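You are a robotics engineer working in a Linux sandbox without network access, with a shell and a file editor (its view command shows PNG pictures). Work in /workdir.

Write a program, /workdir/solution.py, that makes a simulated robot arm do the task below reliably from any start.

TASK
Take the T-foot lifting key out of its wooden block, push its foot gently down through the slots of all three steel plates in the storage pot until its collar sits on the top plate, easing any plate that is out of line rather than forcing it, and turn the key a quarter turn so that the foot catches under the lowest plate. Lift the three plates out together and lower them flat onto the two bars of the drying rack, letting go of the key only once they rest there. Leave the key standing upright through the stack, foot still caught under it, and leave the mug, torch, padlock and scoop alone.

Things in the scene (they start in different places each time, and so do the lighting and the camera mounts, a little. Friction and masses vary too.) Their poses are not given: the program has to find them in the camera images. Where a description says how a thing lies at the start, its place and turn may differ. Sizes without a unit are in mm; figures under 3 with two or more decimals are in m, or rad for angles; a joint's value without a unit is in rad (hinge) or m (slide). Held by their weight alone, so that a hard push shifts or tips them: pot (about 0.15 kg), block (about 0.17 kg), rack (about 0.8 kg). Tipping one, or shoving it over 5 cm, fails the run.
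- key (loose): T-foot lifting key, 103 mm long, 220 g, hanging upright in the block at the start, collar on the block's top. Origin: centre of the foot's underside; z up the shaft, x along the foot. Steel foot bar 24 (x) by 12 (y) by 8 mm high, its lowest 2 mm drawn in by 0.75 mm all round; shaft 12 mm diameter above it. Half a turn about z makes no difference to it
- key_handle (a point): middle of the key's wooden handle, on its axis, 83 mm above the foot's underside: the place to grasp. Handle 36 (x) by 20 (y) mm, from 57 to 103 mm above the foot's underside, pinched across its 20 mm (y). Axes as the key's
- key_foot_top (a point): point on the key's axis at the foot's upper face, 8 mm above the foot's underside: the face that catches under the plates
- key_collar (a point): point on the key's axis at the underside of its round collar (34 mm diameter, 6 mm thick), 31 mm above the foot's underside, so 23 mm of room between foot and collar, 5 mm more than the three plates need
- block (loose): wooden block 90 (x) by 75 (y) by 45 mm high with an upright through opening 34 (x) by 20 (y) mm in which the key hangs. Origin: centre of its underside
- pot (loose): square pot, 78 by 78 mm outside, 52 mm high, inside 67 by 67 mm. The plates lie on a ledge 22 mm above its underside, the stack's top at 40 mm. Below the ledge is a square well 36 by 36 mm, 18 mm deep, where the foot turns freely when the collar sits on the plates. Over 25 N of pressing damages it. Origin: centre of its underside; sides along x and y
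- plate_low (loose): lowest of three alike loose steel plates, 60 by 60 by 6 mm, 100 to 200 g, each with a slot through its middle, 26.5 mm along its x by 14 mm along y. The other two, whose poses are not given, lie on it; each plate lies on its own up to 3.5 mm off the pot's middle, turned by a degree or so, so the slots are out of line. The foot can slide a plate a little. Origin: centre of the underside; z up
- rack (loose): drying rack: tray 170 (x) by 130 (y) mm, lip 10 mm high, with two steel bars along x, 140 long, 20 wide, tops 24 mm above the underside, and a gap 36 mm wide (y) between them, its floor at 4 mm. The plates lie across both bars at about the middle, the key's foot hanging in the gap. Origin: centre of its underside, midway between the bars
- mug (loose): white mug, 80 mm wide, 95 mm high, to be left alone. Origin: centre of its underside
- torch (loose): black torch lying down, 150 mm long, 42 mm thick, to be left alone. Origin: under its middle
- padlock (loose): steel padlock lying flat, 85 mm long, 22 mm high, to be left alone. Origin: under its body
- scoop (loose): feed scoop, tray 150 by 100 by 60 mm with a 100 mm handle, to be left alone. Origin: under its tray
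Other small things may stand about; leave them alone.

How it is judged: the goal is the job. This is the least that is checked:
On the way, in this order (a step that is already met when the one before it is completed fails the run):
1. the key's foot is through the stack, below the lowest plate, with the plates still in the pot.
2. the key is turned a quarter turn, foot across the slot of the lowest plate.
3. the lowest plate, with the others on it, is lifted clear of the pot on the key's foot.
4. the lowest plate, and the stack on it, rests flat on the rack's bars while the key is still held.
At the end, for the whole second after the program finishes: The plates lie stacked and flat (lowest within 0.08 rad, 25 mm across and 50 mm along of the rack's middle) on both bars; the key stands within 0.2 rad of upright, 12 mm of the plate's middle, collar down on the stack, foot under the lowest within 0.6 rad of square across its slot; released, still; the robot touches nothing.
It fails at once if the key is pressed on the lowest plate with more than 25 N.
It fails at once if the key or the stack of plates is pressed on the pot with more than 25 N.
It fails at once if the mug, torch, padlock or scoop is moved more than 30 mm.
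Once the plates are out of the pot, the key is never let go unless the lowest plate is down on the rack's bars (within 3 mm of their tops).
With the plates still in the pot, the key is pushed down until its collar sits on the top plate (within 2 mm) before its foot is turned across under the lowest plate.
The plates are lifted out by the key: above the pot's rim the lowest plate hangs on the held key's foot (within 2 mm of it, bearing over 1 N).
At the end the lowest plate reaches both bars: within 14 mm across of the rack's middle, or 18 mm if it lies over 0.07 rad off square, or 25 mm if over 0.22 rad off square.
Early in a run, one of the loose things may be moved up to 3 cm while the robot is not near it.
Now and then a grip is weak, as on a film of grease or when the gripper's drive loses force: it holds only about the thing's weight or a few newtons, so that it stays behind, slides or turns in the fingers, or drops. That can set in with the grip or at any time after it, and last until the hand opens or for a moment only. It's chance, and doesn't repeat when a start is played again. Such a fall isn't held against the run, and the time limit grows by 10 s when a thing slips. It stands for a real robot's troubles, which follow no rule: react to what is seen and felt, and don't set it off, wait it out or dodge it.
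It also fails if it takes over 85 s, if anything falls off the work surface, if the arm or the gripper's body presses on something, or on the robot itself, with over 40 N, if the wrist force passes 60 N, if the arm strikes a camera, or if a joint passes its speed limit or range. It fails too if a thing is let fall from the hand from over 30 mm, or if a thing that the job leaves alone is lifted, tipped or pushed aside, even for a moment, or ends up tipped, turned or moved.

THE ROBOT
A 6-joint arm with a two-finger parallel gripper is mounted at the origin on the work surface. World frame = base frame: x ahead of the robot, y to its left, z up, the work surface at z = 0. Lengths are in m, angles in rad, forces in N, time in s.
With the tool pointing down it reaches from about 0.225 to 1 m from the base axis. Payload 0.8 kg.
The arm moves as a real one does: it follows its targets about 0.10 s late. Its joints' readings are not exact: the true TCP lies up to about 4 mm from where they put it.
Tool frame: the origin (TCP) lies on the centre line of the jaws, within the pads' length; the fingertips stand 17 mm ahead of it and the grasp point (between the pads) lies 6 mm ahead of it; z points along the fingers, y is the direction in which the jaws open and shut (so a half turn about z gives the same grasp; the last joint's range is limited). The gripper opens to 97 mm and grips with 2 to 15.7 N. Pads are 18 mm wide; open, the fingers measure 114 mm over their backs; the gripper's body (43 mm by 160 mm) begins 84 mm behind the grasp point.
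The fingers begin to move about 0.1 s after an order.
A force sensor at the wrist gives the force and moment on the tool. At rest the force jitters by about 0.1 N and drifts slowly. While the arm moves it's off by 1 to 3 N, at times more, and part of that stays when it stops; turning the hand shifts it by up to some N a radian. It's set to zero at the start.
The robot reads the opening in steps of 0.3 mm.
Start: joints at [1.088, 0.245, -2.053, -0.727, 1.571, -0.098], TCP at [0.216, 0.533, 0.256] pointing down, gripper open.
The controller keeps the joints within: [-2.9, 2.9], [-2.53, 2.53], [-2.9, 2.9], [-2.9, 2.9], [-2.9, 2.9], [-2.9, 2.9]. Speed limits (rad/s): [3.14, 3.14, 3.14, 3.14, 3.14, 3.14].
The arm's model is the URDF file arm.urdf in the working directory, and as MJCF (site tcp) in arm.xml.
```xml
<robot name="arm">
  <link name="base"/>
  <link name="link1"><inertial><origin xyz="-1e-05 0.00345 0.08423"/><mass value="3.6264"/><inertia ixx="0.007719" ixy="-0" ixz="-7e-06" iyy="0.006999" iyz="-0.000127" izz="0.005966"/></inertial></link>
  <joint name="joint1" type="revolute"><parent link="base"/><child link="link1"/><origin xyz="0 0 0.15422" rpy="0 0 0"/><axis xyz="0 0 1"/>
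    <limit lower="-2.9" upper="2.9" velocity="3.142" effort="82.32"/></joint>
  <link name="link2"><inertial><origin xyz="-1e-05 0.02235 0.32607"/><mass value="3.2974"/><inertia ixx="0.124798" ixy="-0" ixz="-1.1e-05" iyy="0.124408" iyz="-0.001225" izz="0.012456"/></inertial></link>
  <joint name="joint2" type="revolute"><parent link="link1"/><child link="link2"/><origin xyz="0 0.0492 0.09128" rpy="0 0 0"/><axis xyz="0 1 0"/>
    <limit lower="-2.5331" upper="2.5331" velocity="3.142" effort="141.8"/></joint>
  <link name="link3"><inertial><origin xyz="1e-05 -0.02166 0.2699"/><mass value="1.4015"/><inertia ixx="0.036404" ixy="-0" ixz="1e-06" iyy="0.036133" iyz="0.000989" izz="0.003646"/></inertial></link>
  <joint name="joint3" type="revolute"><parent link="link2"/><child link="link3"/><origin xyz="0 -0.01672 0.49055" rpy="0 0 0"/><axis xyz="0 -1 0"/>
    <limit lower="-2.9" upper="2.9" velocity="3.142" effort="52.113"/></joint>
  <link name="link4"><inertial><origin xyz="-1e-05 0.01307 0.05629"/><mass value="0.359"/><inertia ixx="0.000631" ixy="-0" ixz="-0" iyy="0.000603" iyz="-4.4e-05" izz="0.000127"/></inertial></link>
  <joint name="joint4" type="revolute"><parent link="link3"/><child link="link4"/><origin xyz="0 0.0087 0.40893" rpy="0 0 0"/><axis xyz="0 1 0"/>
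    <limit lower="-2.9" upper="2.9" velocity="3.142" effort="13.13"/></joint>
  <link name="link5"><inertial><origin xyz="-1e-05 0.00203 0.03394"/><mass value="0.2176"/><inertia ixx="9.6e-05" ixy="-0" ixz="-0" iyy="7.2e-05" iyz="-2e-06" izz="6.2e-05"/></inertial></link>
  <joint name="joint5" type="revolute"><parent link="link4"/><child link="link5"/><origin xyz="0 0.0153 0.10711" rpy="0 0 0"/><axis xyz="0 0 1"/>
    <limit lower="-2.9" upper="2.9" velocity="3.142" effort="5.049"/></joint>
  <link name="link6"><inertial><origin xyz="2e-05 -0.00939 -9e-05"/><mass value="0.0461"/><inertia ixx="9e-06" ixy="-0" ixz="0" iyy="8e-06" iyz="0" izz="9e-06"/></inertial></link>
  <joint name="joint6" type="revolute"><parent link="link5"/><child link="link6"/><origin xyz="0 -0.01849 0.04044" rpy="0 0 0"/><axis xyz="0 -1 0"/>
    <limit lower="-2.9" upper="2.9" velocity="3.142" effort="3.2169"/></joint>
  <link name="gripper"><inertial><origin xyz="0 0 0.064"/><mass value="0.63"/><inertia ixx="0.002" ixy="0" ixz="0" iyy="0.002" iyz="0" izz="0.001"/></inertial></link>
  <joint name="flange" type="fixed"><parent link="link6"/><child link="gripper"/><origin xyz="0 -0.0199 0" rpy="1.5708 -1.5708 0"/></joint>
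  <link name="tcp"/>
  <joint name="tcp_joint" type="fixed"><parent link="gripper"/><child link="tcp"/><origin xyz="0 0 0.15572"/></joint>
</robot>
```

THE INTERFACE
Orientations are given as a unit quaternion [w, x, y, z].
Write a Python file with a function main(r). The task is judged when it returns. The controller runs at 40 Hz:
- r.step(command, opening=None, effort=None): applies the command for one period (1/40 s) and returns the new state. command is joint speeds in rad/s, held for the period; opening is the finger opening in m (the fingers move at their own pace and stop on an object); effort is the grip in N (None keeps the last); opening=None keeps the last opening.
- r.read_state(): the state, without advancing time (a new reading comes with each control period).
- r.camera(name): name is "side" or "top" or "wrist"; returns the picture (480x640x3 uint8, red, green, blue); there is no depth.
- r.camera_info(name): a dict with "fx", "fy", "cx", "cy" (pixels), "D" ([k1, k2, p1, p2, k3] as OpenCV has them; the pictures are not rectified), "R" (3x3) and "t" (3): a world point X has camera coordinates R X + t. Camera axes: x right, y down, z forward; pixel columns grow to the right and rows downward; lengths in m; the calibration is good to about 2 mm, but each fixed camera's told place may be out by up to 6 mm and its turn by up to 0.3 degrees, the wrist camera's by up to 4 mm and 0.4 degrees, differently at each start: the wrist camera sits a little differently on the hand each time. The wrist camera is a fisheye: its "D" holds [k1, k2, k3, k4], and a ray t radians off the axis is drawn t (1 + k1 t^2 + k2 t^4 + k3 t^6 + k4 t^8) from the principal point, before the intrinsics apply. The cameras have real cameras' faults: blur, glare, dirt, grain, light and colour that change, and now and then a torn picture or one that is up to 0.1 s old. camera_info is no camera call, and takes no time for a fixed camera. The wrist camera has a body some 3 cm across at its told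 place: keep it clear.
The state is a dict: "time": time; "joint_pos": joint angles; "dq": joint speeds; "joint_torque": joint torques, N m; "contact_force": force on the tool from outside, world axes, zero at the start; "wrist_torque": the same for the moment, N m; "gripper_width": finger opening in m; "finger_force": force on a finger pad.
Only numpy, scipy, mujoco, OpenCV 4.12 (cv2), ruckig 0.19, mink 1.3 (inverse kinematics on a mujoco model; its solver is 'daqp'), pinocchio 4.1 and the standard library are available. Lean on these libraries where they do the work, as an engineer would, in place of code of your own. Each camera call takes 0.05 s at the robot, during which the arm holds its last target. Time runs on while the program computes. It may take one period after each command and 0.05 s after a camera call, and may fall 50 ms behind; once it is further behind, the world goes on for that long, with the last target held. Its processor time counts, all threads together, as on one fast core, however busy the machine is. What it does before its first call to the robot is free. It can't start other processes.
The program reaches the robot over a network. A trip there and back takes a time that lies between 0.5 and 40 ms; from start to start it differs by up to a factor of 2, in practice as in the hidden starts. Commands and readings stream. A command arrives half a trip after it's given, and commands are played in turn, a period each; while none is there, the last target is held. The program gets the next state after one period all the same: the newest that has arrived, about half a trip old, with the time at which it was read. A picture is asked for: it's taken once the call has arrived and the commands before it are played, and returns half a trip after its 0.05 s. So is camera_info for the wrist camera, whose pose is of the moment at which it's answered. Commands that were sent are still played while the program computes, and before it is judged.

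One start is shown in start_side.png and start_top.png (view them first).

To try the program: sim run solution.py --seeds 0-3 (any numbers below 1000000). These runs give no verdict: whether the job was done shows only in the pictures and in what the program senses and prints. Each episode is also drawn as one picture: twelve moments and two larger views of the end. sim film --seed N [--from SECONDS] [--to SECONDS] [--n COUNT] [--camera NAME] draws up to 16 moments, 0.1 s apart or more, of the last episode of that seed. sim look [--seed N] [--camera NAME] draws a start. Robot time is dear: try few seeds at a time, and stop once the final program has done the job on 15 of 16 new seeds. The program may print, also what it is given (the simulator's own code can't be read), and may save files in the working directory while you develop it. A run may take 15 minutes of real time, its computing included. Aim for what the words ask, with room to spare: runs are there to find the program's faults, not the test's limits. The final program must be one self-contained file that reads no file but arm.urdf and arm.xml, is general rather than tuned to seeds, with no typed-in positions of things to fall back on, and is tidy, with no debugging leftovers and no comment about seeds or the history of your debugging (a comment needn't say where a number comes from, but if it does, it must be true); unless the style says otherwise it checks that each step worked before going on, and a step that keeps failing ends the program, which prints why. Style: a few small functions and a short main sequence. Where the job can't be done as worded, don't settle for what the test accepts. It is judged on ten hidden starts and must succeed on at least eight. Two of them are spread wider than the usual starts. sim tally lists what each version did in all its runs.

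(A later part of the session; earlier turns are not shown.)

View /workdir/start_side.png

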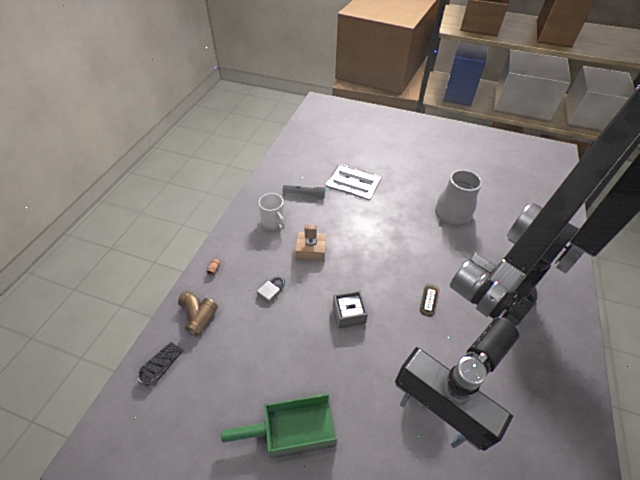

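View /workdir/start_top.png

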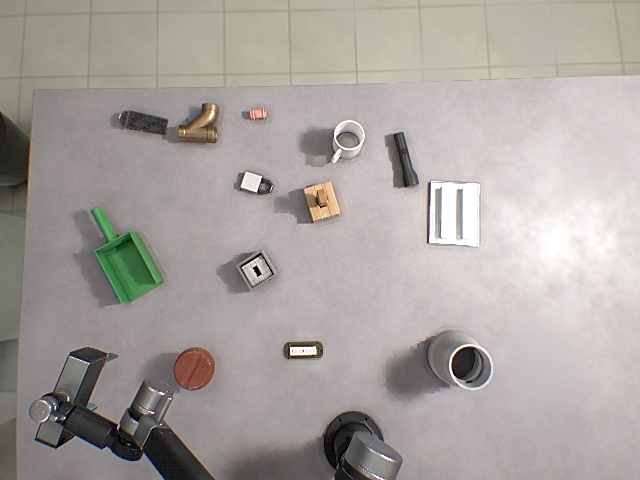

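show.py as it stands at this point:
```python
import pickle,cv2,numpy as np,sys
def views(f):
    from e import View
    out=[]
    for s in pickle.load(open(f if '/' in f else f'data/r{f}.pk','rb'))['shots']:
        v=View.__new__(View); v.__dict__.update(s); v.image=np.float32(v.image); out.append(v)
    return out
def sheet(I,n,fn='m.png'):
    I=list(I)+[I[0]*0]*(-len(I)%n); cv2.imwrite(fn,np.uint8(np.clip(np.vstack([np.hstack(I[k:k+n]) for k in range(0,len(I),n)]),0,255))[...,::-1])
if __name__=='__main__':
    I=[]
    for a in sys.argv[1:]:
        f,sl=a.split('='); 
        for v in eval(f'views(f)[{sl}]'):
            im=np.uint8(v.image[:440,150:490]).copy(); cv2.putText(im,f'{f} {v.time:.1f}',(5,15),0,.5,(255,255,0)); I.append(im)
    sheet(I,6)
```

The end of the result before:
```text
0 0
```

```bash
cd /workdir; sim run solution.py --seeds 1000-1007 | tee f1.txt; cat > ends.py <<'E'
import re,sys,cv2,numpy as np
from show import sheet
I=[]
for s,p in re.findall(r'seed (\d+) drawn, picture: (\S+)',open(sys.argv[1]).read()):
    f=cv2.imread(p)[...,::-1]; a=cv2.resize(f[705:925,190:410],(330,330)); cv2.putText(a,s,(5,20),0,.7,(255,255,0),2)
    I.append(np.hstack([a,cv2.resize(f[45:225,50:230],(330,330)),cv2.resize(f[495:675,950:1130],(330,330))]))
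sheet(I,2)
E
python3 ends.py f1.txt
```

View /workdir/m.png

```text
seed 1000: ran (44.03 s, 1.6 s of it while the program computed)
  peaks (forces smoothed over 0.04 s; joint_speed as a share of its limit): {'wrist_N': 10.18, 'joint_speed': 0.71}
  printed:
     11.6 s  the grip gave way at the lift; trying again
     28.5 s  the collar sits on the plates
     32.1 s  key and plates hang on the hand with 7.7 N
     40.2 s  the plates rest on the bars
     42.6 s  done: the key stands 1.4 mm along and 0.4 mm across from the rack's middle
seed 1001: ran (44.5 s, 2.54 s of it while the program computed)
  peaks (forces smoothed over 0.04 s; joint_speed as a share of its limit): {'wrist_N': 7.75, 'joint_speed': 0.74}
  printed:
     28.9 s  the collar sits on the plates
     32.5 s  key and plates hang on the hand with 7.2 N
     40.7 s  the plates rest on the bars
     43.1 s  done: the key stands 1.2 mm along and -0.6 mm across from the rack's middle
seed 1002: ran (38.63 s, 1.66 s of it while the program computed)
  peaks (forces smoothed over 0.04 s; joint_speed as a share of its limit): {'wrist_N': 9.62, 'joint_speed': 0.71}
  printed:
     23.1 s  the collar sits on the plates
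     26.7 s  key and plates hang on the hand with 6.5 N
     34.8 s  the plates rest on the bars
     37.2 s  done: the key stands 1.3 mm along and 0.9 mm across from the rack's middle
seed 1003: ran (42.69 s, 1.65 s of it while the program computed)
  peaks (forces smoothed over 0.04 s; joint_speed as a share of its limit): {'wrist_N': 8.37, 'joint_speed': 0.7}
  printed:
     27.0 s  the collar sits on the plates
     30.6 s  key and plates hang on the hand with 7.0 N
     38.9 s  the plates rest on the bars
     41.3 s  done: the key stands -1.6 mm along and 0.1 mm across from the rack's middle
seed 1004: ran (43.93 s, 1.48 s of it while the program computed)
  peaks (forces smoothed over 0.04 s; joint_speed as a share of its limit): {'wrist_N': 8.5, 'joint_speed': 0.7}
  printed:
     28.7 s  the collar sits on the plates
     32.2 s  key and plates hang on the hand with 7.0 N
     40.1 s  the plates rest on the bars
     42.5 s  done: the key stands -0.6 mm along and 2.0 mm across from the rack's middle
seed 1005: ran (41.53 s, 1.68 s of it while the program computed)
  peaks (forces smoothed over 0.04 s; joint_speed as a share of its limit): {'wrist_N': 6.7, 'joint_speed': 0.73}
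  printed:
     26.5 s  the collar sits on the plates
     30.1 s  key and plates hang on the hand with 6.2 N
     37.7 s  the plates rest on the bars
     40.1 s  done: the key stands 7.1 mm along and 1.1 mm across from the rack's middle
seed 1006: ran (41.42 s, 1.63 s of it while the program computed)
  peaks (forces smoothed over 0.04 s; joint_speed as a share of its limit): {'wrist_N': 8.52, 'joint_speed': 0.71}
  printed:
     25.8 s  the collar sits on the plates
     29.4 s  key and plates hang on the hand with 6.3 N
     37.6 s  the plates rest on the bars
     40.0 s  done: the key stands 1.4 mm along and -0.4 mm across from the rack's middle
seed 1007: ran (48.98 s, 1.71 s of it while the program computed)
  peaks (forces smoothed over 0.04 s; joint_speed as a share of its limit): {'wrist_N': 7.38, 'joint_speed': 0.71}
  printed:
     25.5 s  the collar sits on the plates
     29.1 s  the grip gave way at the lift; trying again
     34.2 s  the grip gave way at the lift; trying again
     37.8 s  key and plates hang on the hand with 6.7 N
     45.1 s  the plates rest on the bars
     47.5 s  done: the key stands 2.1 mm along and 0.1 mm across from the rack's middle
seed 1000 drawn, picture: /workdir/pics/film_49_1000.png
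seed 1001 drawn, picture: /workdir/pics/film_49_1001.png
seed 1002 drawn, picture: /workdir/pics/film_49_1002.png
seed 1003 drawn, picture: /workdir/pics/film_49_1003.png
seed 1004 drawn, picture: /workdir/pics/film_49_1004.png
seed 1005 drawn, picture: /workdir/pics/film_49_1005.png
seed 1006 drawn, picture: /workdir/pics/film_49_1006.png
seed 1007 drawn, picture: /workdir/pics/film_49_1007.png
8 run
```

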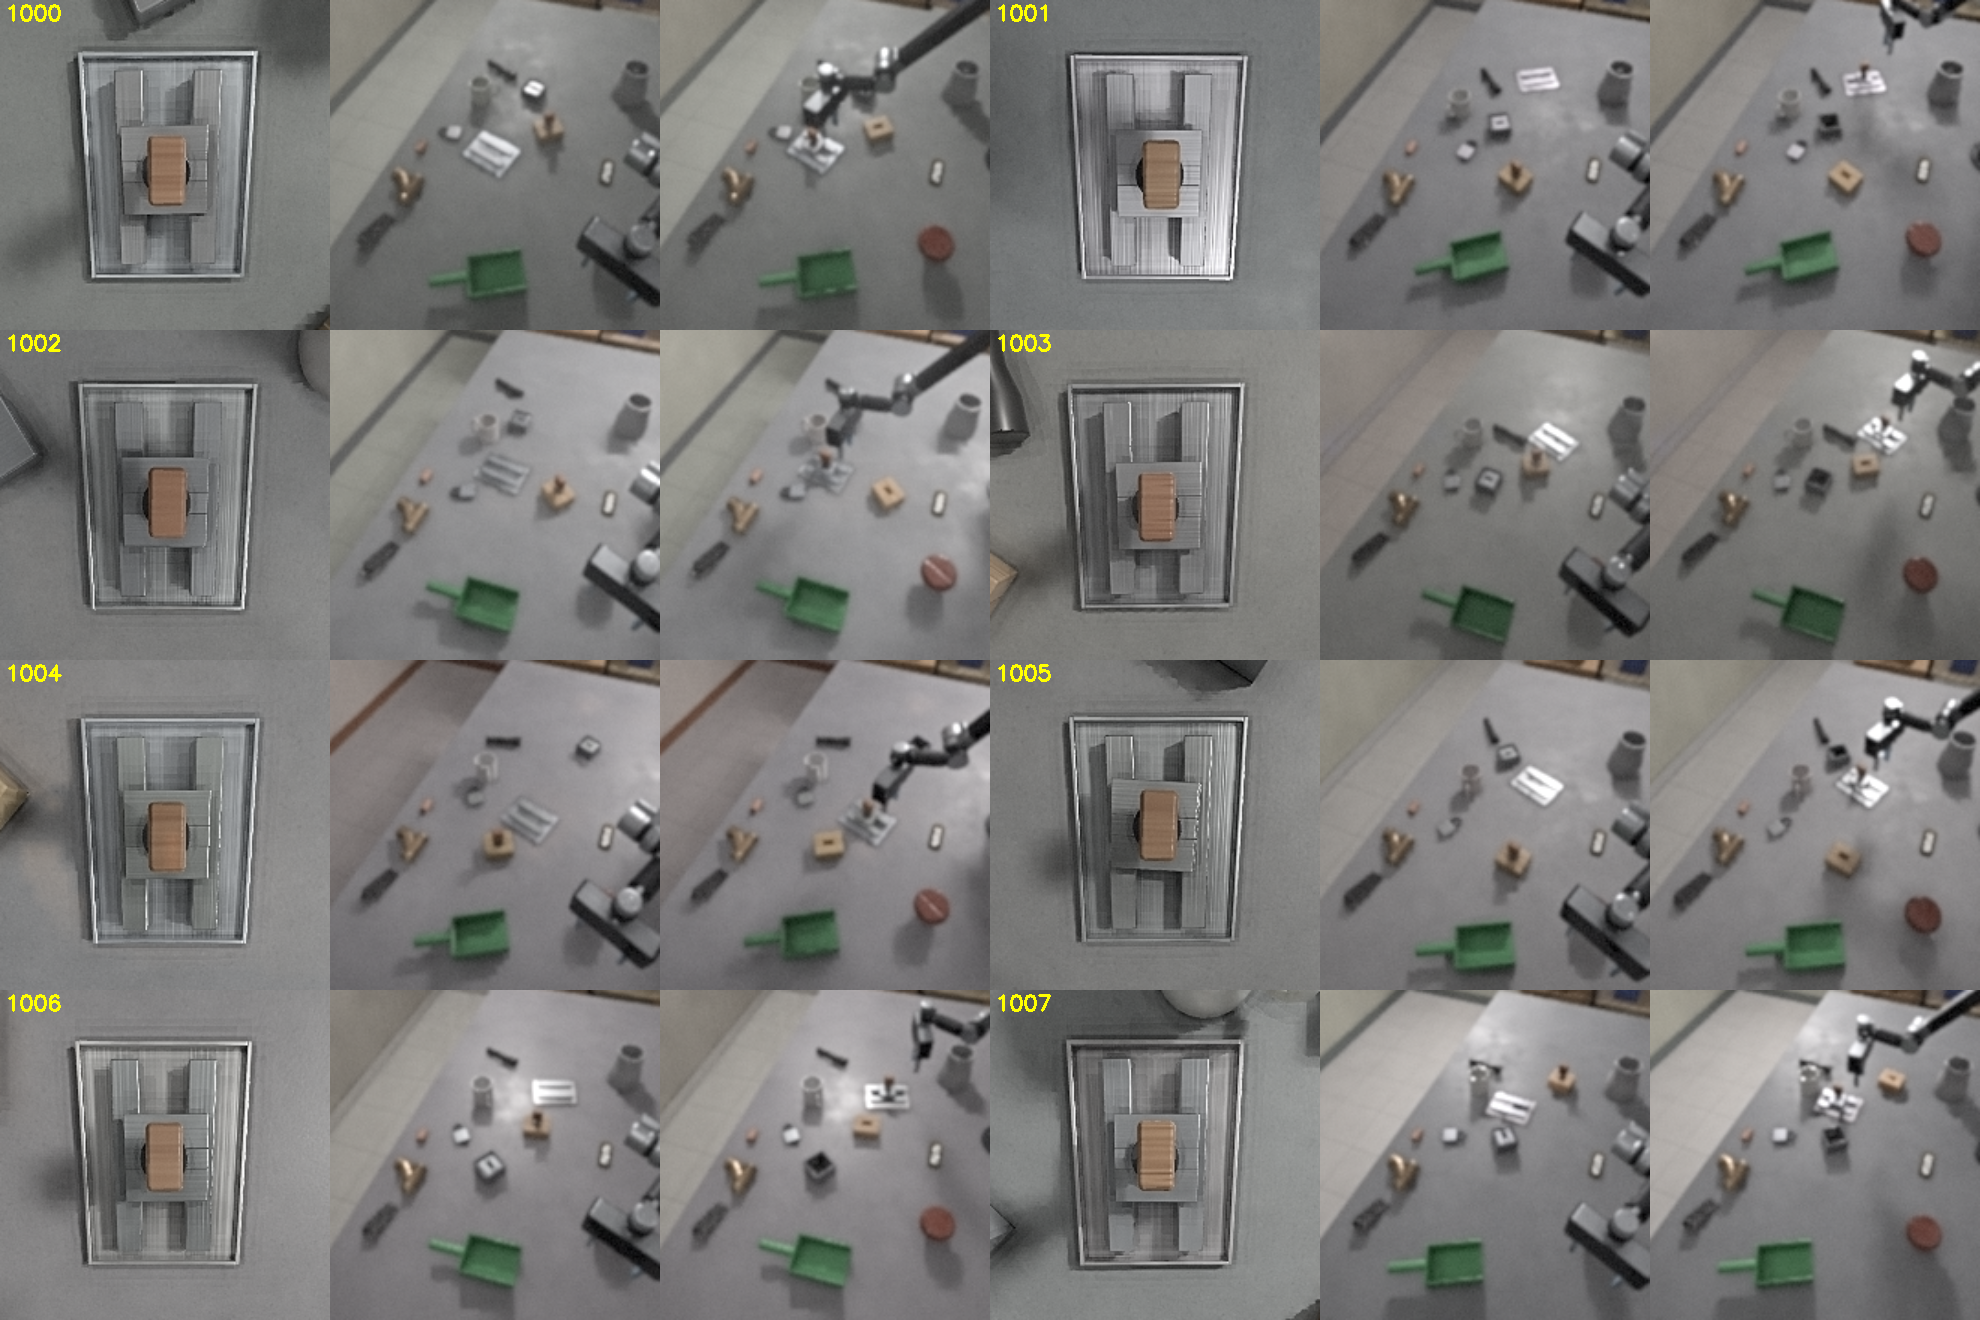

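```bash
cd /workdir; sim run solution.py --seeds 52000-52007 | tee f2.txt; python3 ends.py f2.txt
```

View /workdir/m.png

```text
seed 52000: ran (41.63 s, 1.74 s of it while the program computed)
  peaks (forces smoothed over 0.04 s; joint_speed as a share of its limit): {'wrist_N': 9.1, 'joint_speed': 0.7}
  printed:
     26.8 s  the collar sits on the plates
     30.3 s  key and plates hang on the hand with 7.2 N
     37.8 s  the plates rest on the bars
     40.2 s  done: the key stands -0.7 mm along and 1.4 mm across from the rack's middle
seed 52001: ran (45.76 s, 1.64 s of it while the program computed)
  peaks (forces smoothed over 0.04 s; joint_speed as a share of its limit): {'wrist_N': 9.85, 'joint_speed': 0.72}
  printed:
     29.9 s  the collar sits on the plates
     33.5 s  key and plates hang on the hand with 6.9 N
     42.0 s  the plates rest on the bars
     44.3 s  done: the key stands 1.3 mm along and -0.6 mm across from the rack's middle
seed 52002: ran (42.69 s, 1.65 s of it while the program computed)
  peaks (forces smoothed over 0.04 s; joint_speed as a share of its limit): {'wrist_N': 9.4, 'joint_speed': 0.71}
  printed:
     27.3 s  the collar sits on the plates
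     30.9 s  key and plates hang on the hand with 6.3 N
     38.9 s  the plates rest on the bars
     41.3 s  done: the key stands 8.8 mm along and 0.4 mm across from the rack's middle
seed 52003: ran (42.26 s, 1.62 s of it while the program computed)
  peaks (forces smoothed over 0.04 s; joint_speed as a share of its limit): {'wrist_N': 8.0, 'joint_speed': 0.68}
  printed:
     27.0 s  the collar sits on the plates
     30.5 s  key and plates hang on the hand with 7.3 N
     38.4 s  the plates rest on the bars
     40.8 s  done: the key stands 1.3 mm along and -0.5 mm across from the rack's middle
seed 52004: ran (41.32 s, 1.74 s of it while the program computed)
  peaks (forces smoothed over 0.04 s; joint_speed as a share of its limit): {'wrist_N': 9.12, 'joint_speed': 0.68}
  printed:
     26.5 s  the collar sits on the plates
     30.0 s  key and plates hang on the hand with 7.4 N
     37.5 s  the plates rest on the bars
     39.9 s  done: the key stands 4.9 mm along and 0.7 mm across from the rack's middle
seed 52005: ran (40.78 s, 1.75 s of it while the program computed)
  peaks (forces smoothed over 0.04 s; joint_speed as a share of its limit): {'wrist_N': 10.26, 'joint_speed': 0.7}
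  printed:
     25.3 s  the collar sits on the plates
     28.9 s  key and plates hang on the hand with 6.6 N
     36.9 s  the plates rest on the bars
     39.3 s  done: the key stands 2.1 mm along and -0.1 mm across from the rack's middle
seed 52006: ran (44.08 s, 1.66 s of it while the program computed)
  peaks (forces smoothed over 0.04 s; joint_speed as a share of its limit): {'wrist_N': 9.98, 'joint_speed': 0.7}
  printed:
     28.5 s  the collar sits on the plates
     32.2 s  key and plates hang on the hand with 6.6 N
     40.3 s  the plates rest on the bars
     42.6 s  done: the key stands 1.2 mm along and 1.0 mm across from the rack's middle
seed 52007: ran (43.63 s, 1.7 s of it while the program computed)
  peaks (forces smoothed over 0.04 s; joint_speed as a share of its limit): {'wrist_N': 8.96, 'joint_speed': 0.7}
  printed:
     27.9 s  the collar sits on the plates
     31.5 s  key and plates hang on the hand with 7.5 N
     39.8 s  the plates rest on the bars
     42.2 s  done: the key stands 2.0 mm along and 0.6 mm across from the rack's middle
seed 52000 drawn, picture: /workdir/pics/film_57_52000.png
seed 52001 drawn, picture: /workdir/pics/film_57_52001.png
seed 52002 drawn, picture: /workdir/pics/film_57_52002.png
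seed 52003 drawn, picture: /workdir/pics/film_57_52003.png
seed 52004 drawn, picture: /workdir/pics/film_57_52004.png
seed 52005 drawn, picture: /workdir/pics/film_57_52005.png
seed 52006 drawn, picture: /workdir/pics/film_57_52006.png
seed 52007 drawn, picture: /workdir/pics/film_57_52007.png
8 run
```

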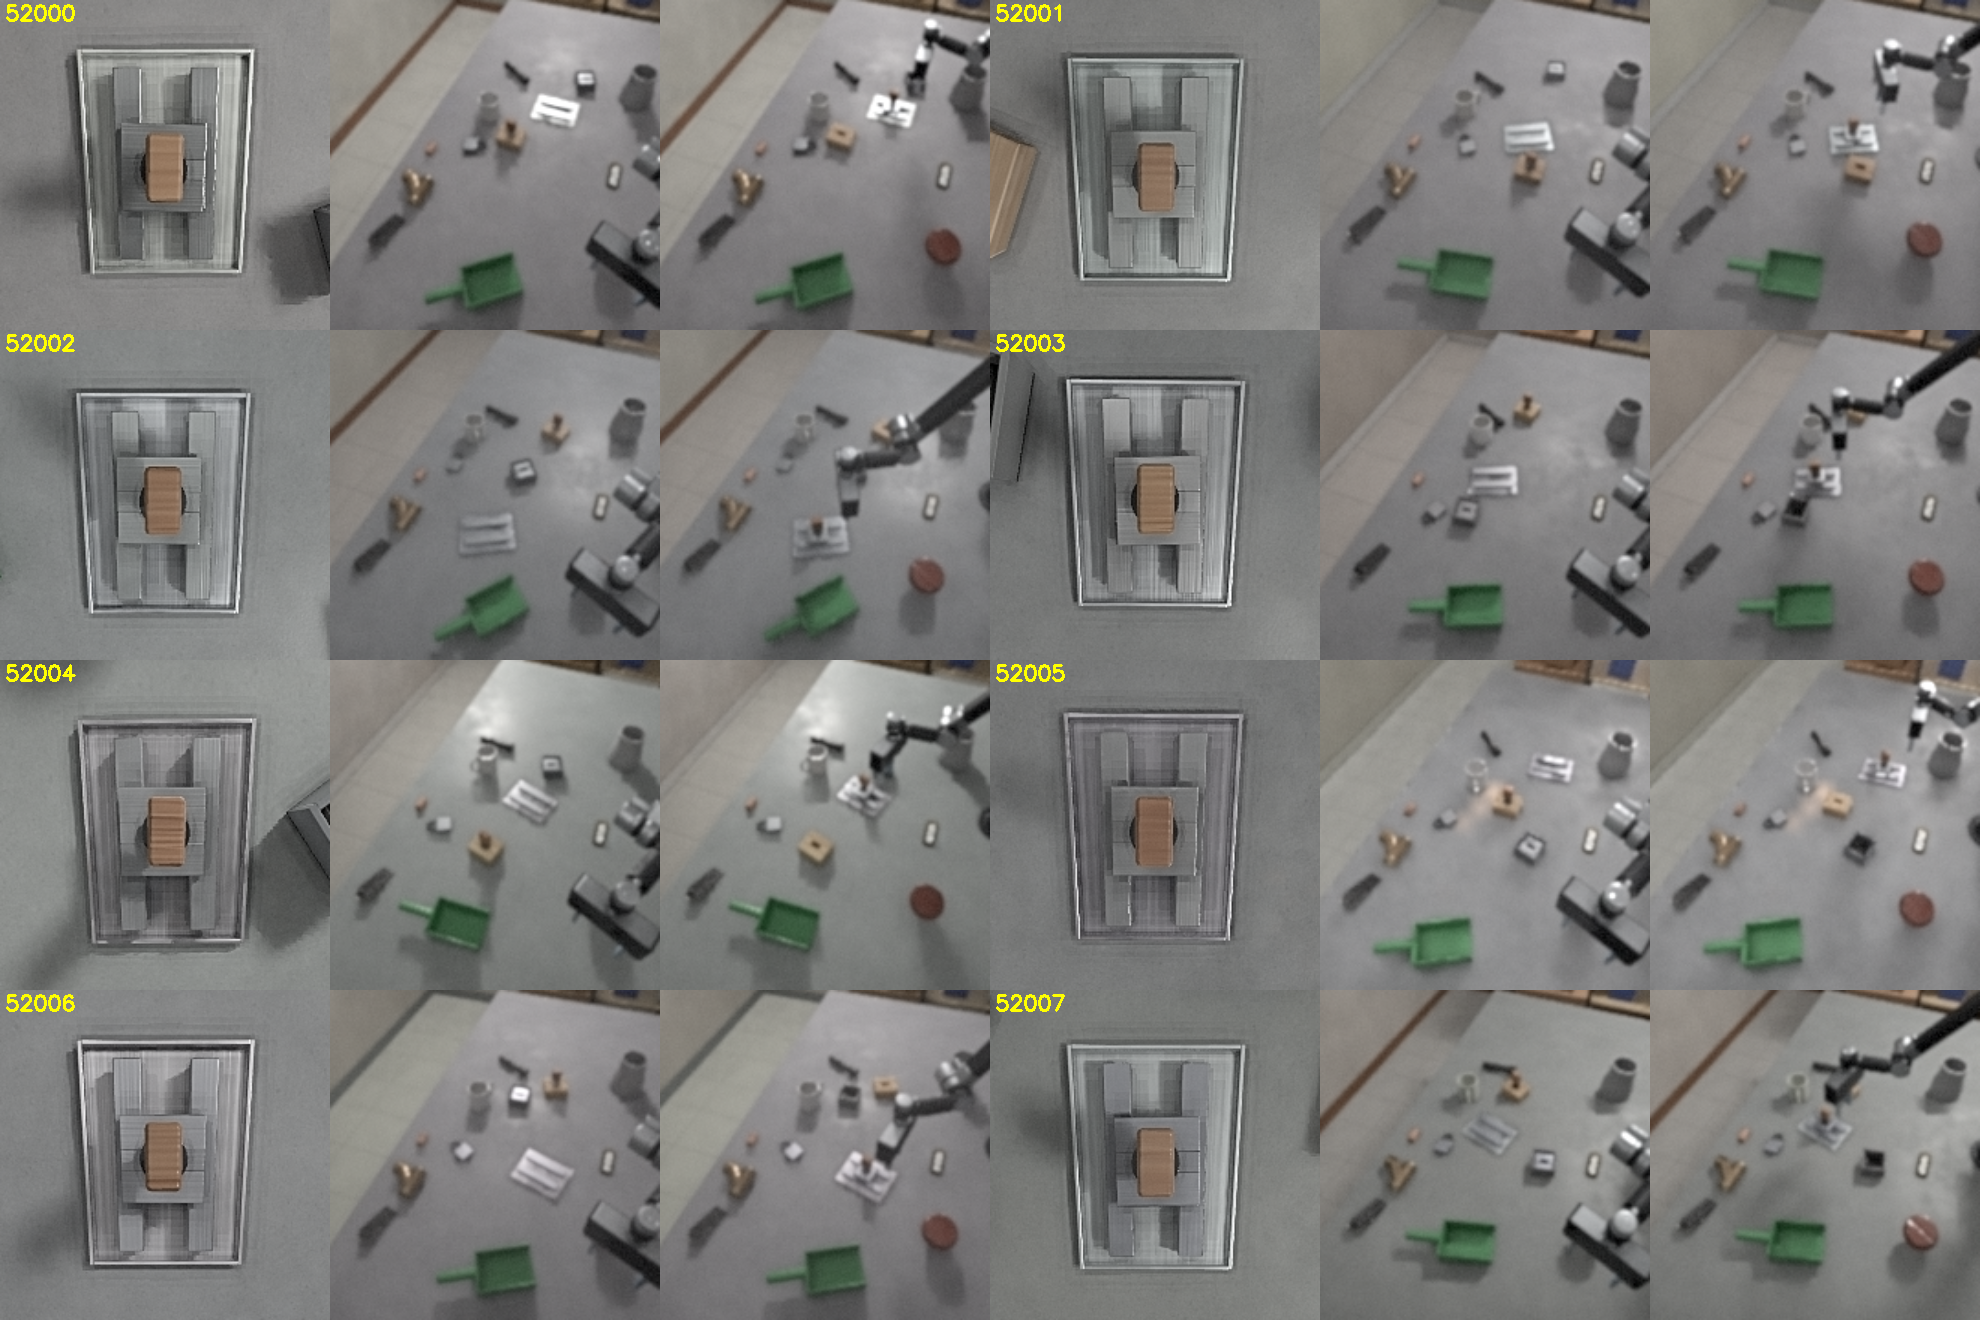

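```bash
cd /workdir; sim tally; mkdir -p dev; for f in *.py *.sh *.txt m*.png data tops; do [ $f = solution.py ] || mv $f dev/; done; rm -rf __pycache__; ls; wc -l solution.py; grep -n -i -e seed -e dbg -e 'open(' -e pickle solution.py
```

```text
versions 1-6: 20 runs
version 7, e.py: 4 runs, on seeds 7-10; peak wrist force 9 N, highest fall 81 mm, largest shift of a thing to be left alone 7 mm
version 8, e.py: 3 runs, on seeds 11-13; peak wrist force 10 N, highest fall 76 mm, largest shift of a thing to be left alone 567 mm
version 9, e.py: 2 runs, on seeds 15-16; peak wrist force 0 N, highest fall 0 mm, largest shift of a thing to be left alone 0 mm
version 10, e.py: 2 runs, on seeds 17-18; peak wrist force 0 N, highest fall 0 mm, largest shift of a thing to be left alone 0 mm
version 11, e.py: 2 runs, on seeds 15-16; peak wrist force 9 N, highest fall 66 mm, largest shift of a thing to be left alone 5 mm
version 12, e.py: 2 runs, on seeds 17-18; peak wrist force 10 N, highest fall 0 mm, largest shift of a thing to be left alone 3 mm
version 13, e.py: 2 runs, on seeds 17-18; peak wrist force 11 N, highest fall 88 mm, largest shift of a thing to be left alone 116 mm
version 14, e.py: 1 runs, on seeds 19; peak wrist force 8 N, highest fall 72 mm, largest shift of a thing to be left alone 2 mm
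version 15, e.py: 1 runs, on seeds 20; peak wrist force 7 N, highest fall 2 mm, largest shift of a thing to be left alone 201 mm
version 16, e.py: 1 runs, on seeds 17; peak wrist force 7 N, highest fall 87 mm, largest shift of a thing to be left alone 181 mm
version 17, e.py: 1 runs, on seeds 21; peak wrist force 7 N, highest fall 20 mm, largest shift of a thing to be left alone 208 mm
version 18, solution.py as it stands: 16 runs, on seeds 1000-1007,52000-52007; peak wrist force 10 N, highest fall 1 mm, largest shift of a thing to be left alone 417 mm
arm.urdf
arm.xml
dev
pics
solution.py
start_side.png
start_top.png
676 solution.py
389:    def open(self):
557:        grip.open()
566:    grip.open()
```

```bash
cd /workdir; mkdir -p dev/fin; for s in $(seq 1000 1007) $(seq 52000 52007); do cp $(sim look --seed $s --camera top | sed 's/picture: //') dev/fin/s$s.png; cp $(sim film --seed $s --n 2 --camera top | sed 's/picture: //') dev/fin/f$s.png; done; cd dev; cp ../solution.py e.py; cat > t12.py <<'E'
from e import *
from show import *
import pickle,glob
Y=np.radians(np.arange(-90,90,5))
def dist(v):
    p,r=[scan(v,m,GREY,np.r_[.55,0,0],np.r_[.3,.52],Y,.0025)[0] for m in(POT,RACK)]; return round(np.linalg.norm(p[:2]-r[:2])*1e3)
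for s,f,t in((17,8318,181),(20,1937,201),(21,6593,208)):
    L=[l for l in pickle.load(open(f'data/r{f}.pk','rb'))['log'] if abs(l['gripper_width']-.02)<.002]
    H=[l for l in L if l['contact_force'][2]<-5.5]
    print('seed',s,'tally',t,'stack carried',round(np.linalg.norm(H[0]['pose'][:2]-L[-1]['pose'][:2])*1e3))
v=views('6593')[0]; I=[]
for s in [*range(1000,1008),*range(52000,52008)]:
    v.image=np.float32(cv2.imread(f'fin/s{s}.png')[...,::-1]); print(s,dist(v),end='; ')
    f=cv2.imread(f'fin/f{s}.png')[...,::-1]; I.append(f)
print(f.shape); w=np.flatnonzero(f.std(0).sum(1)>0).max()+1
sheet([cv2.resize(i[:,:w],(680,round(680*i.shape[0]/w))) for i in I],3)
E
python3 t12.py
```

View /workdir/dev/m.png

```text
seed 17 tally 181 stack carried 183
seed 20 tally 201 stack carried 194
seed 21 tally 208 stack carried 210
1000 320; 1001 480; 1002 248; 1003 325; 1004 426; 1005 172; 1006 411; 1007 166; 52000 198; 52001 371; 52002 255; 52003 167; 52004 175; 52005 403; 52006 331; 52007 231; (450, 1200, 3)
```

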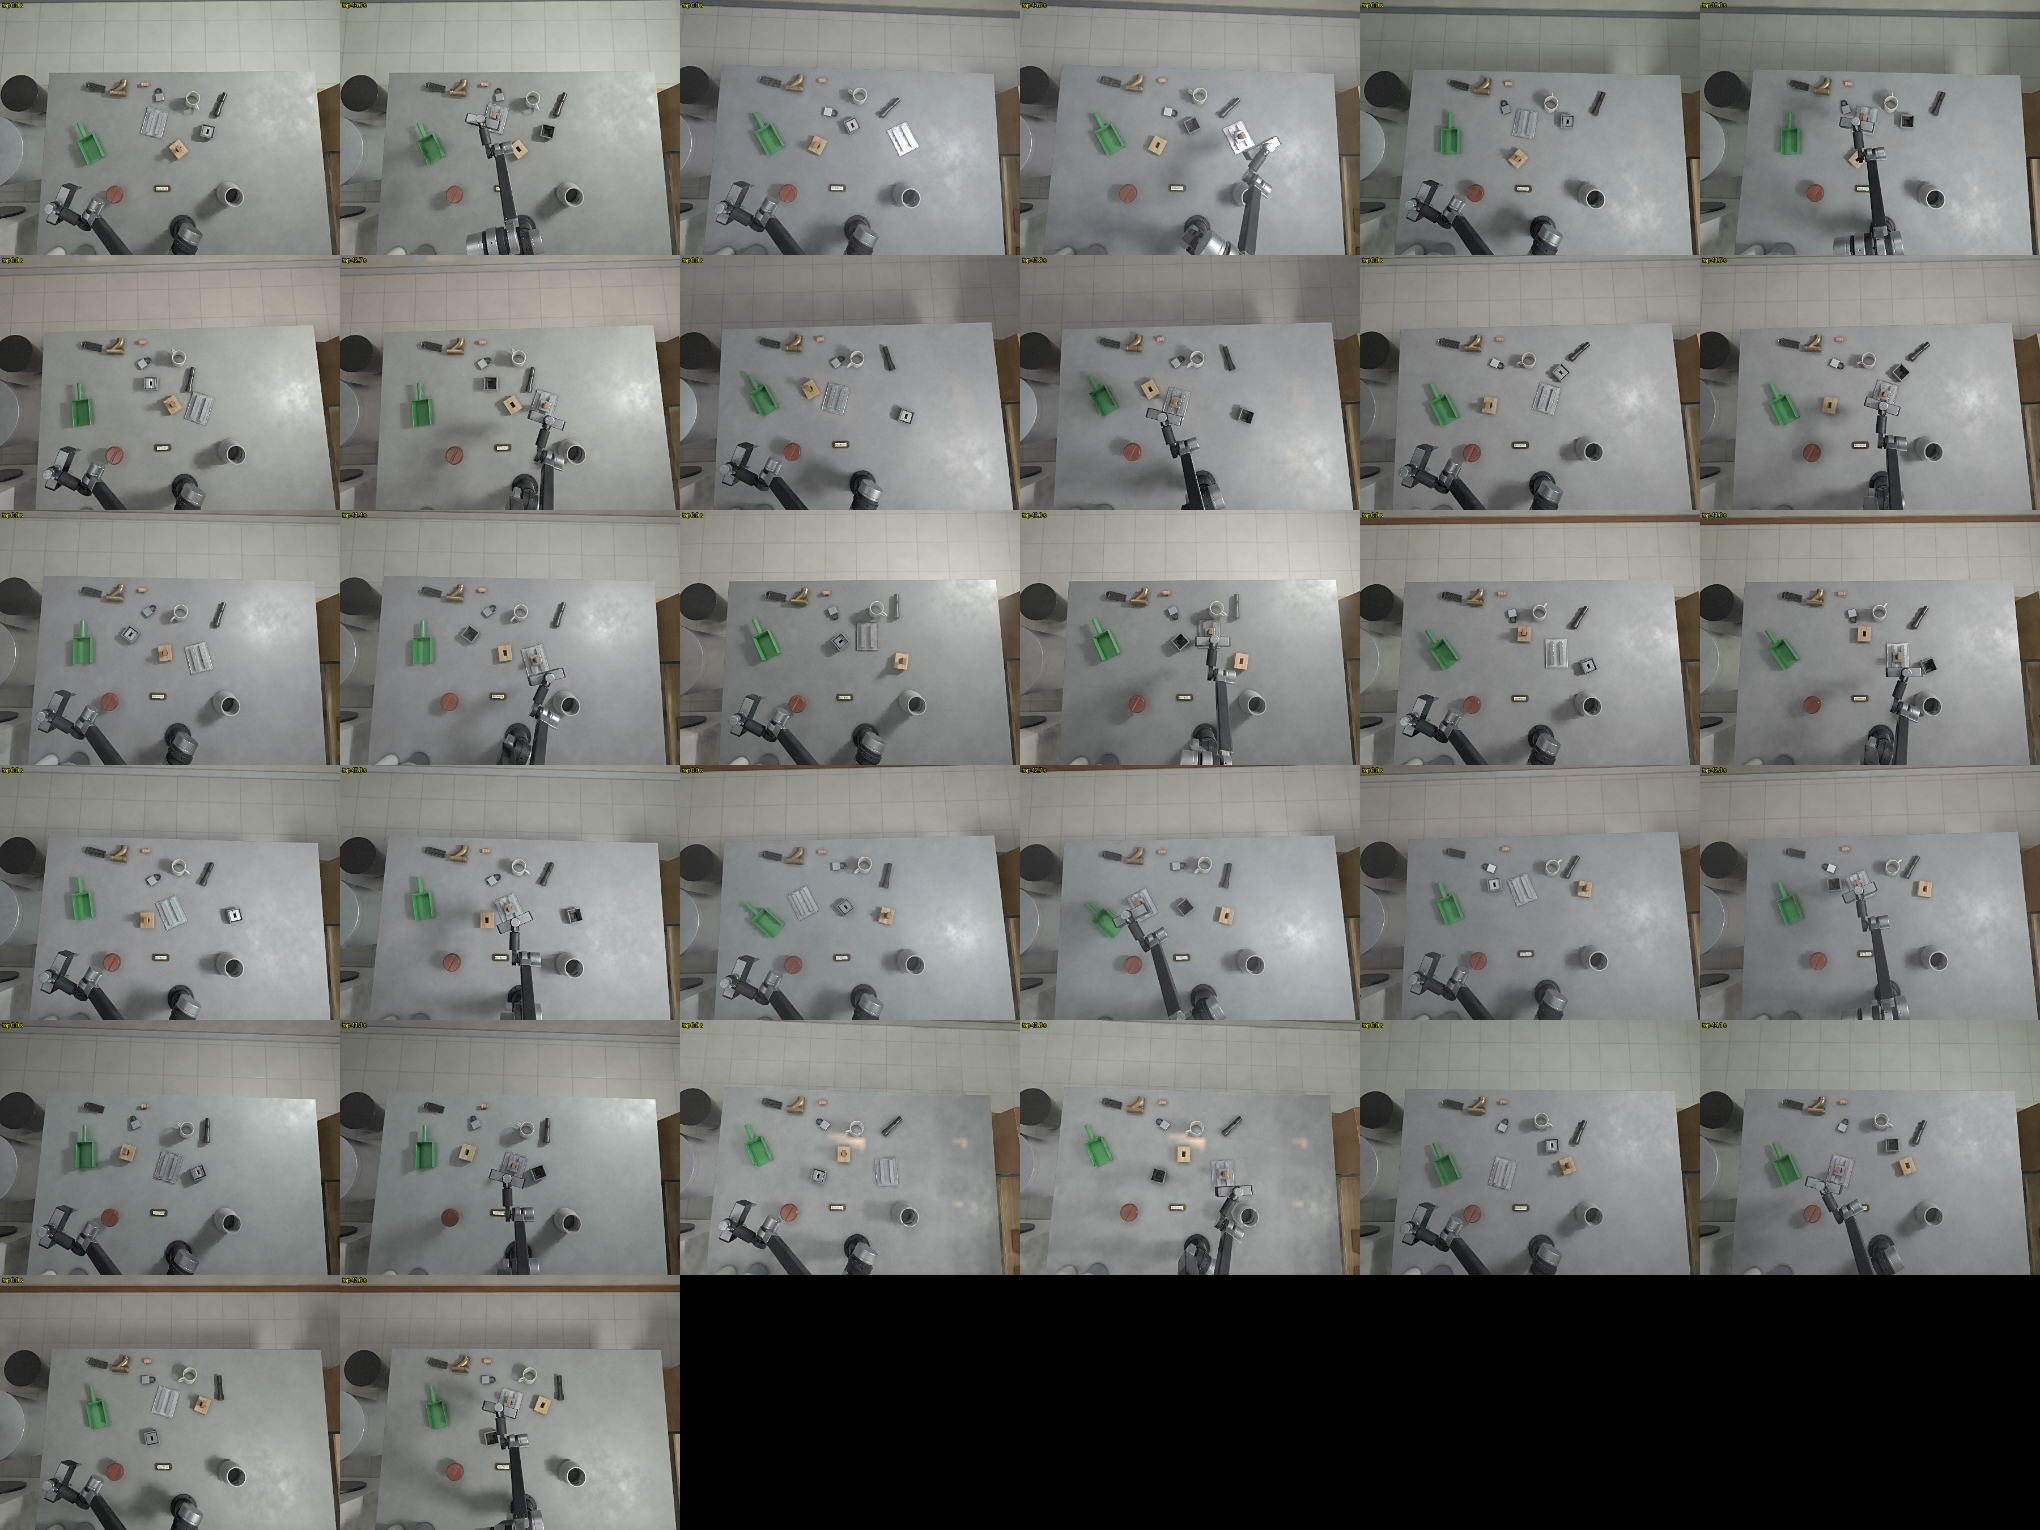

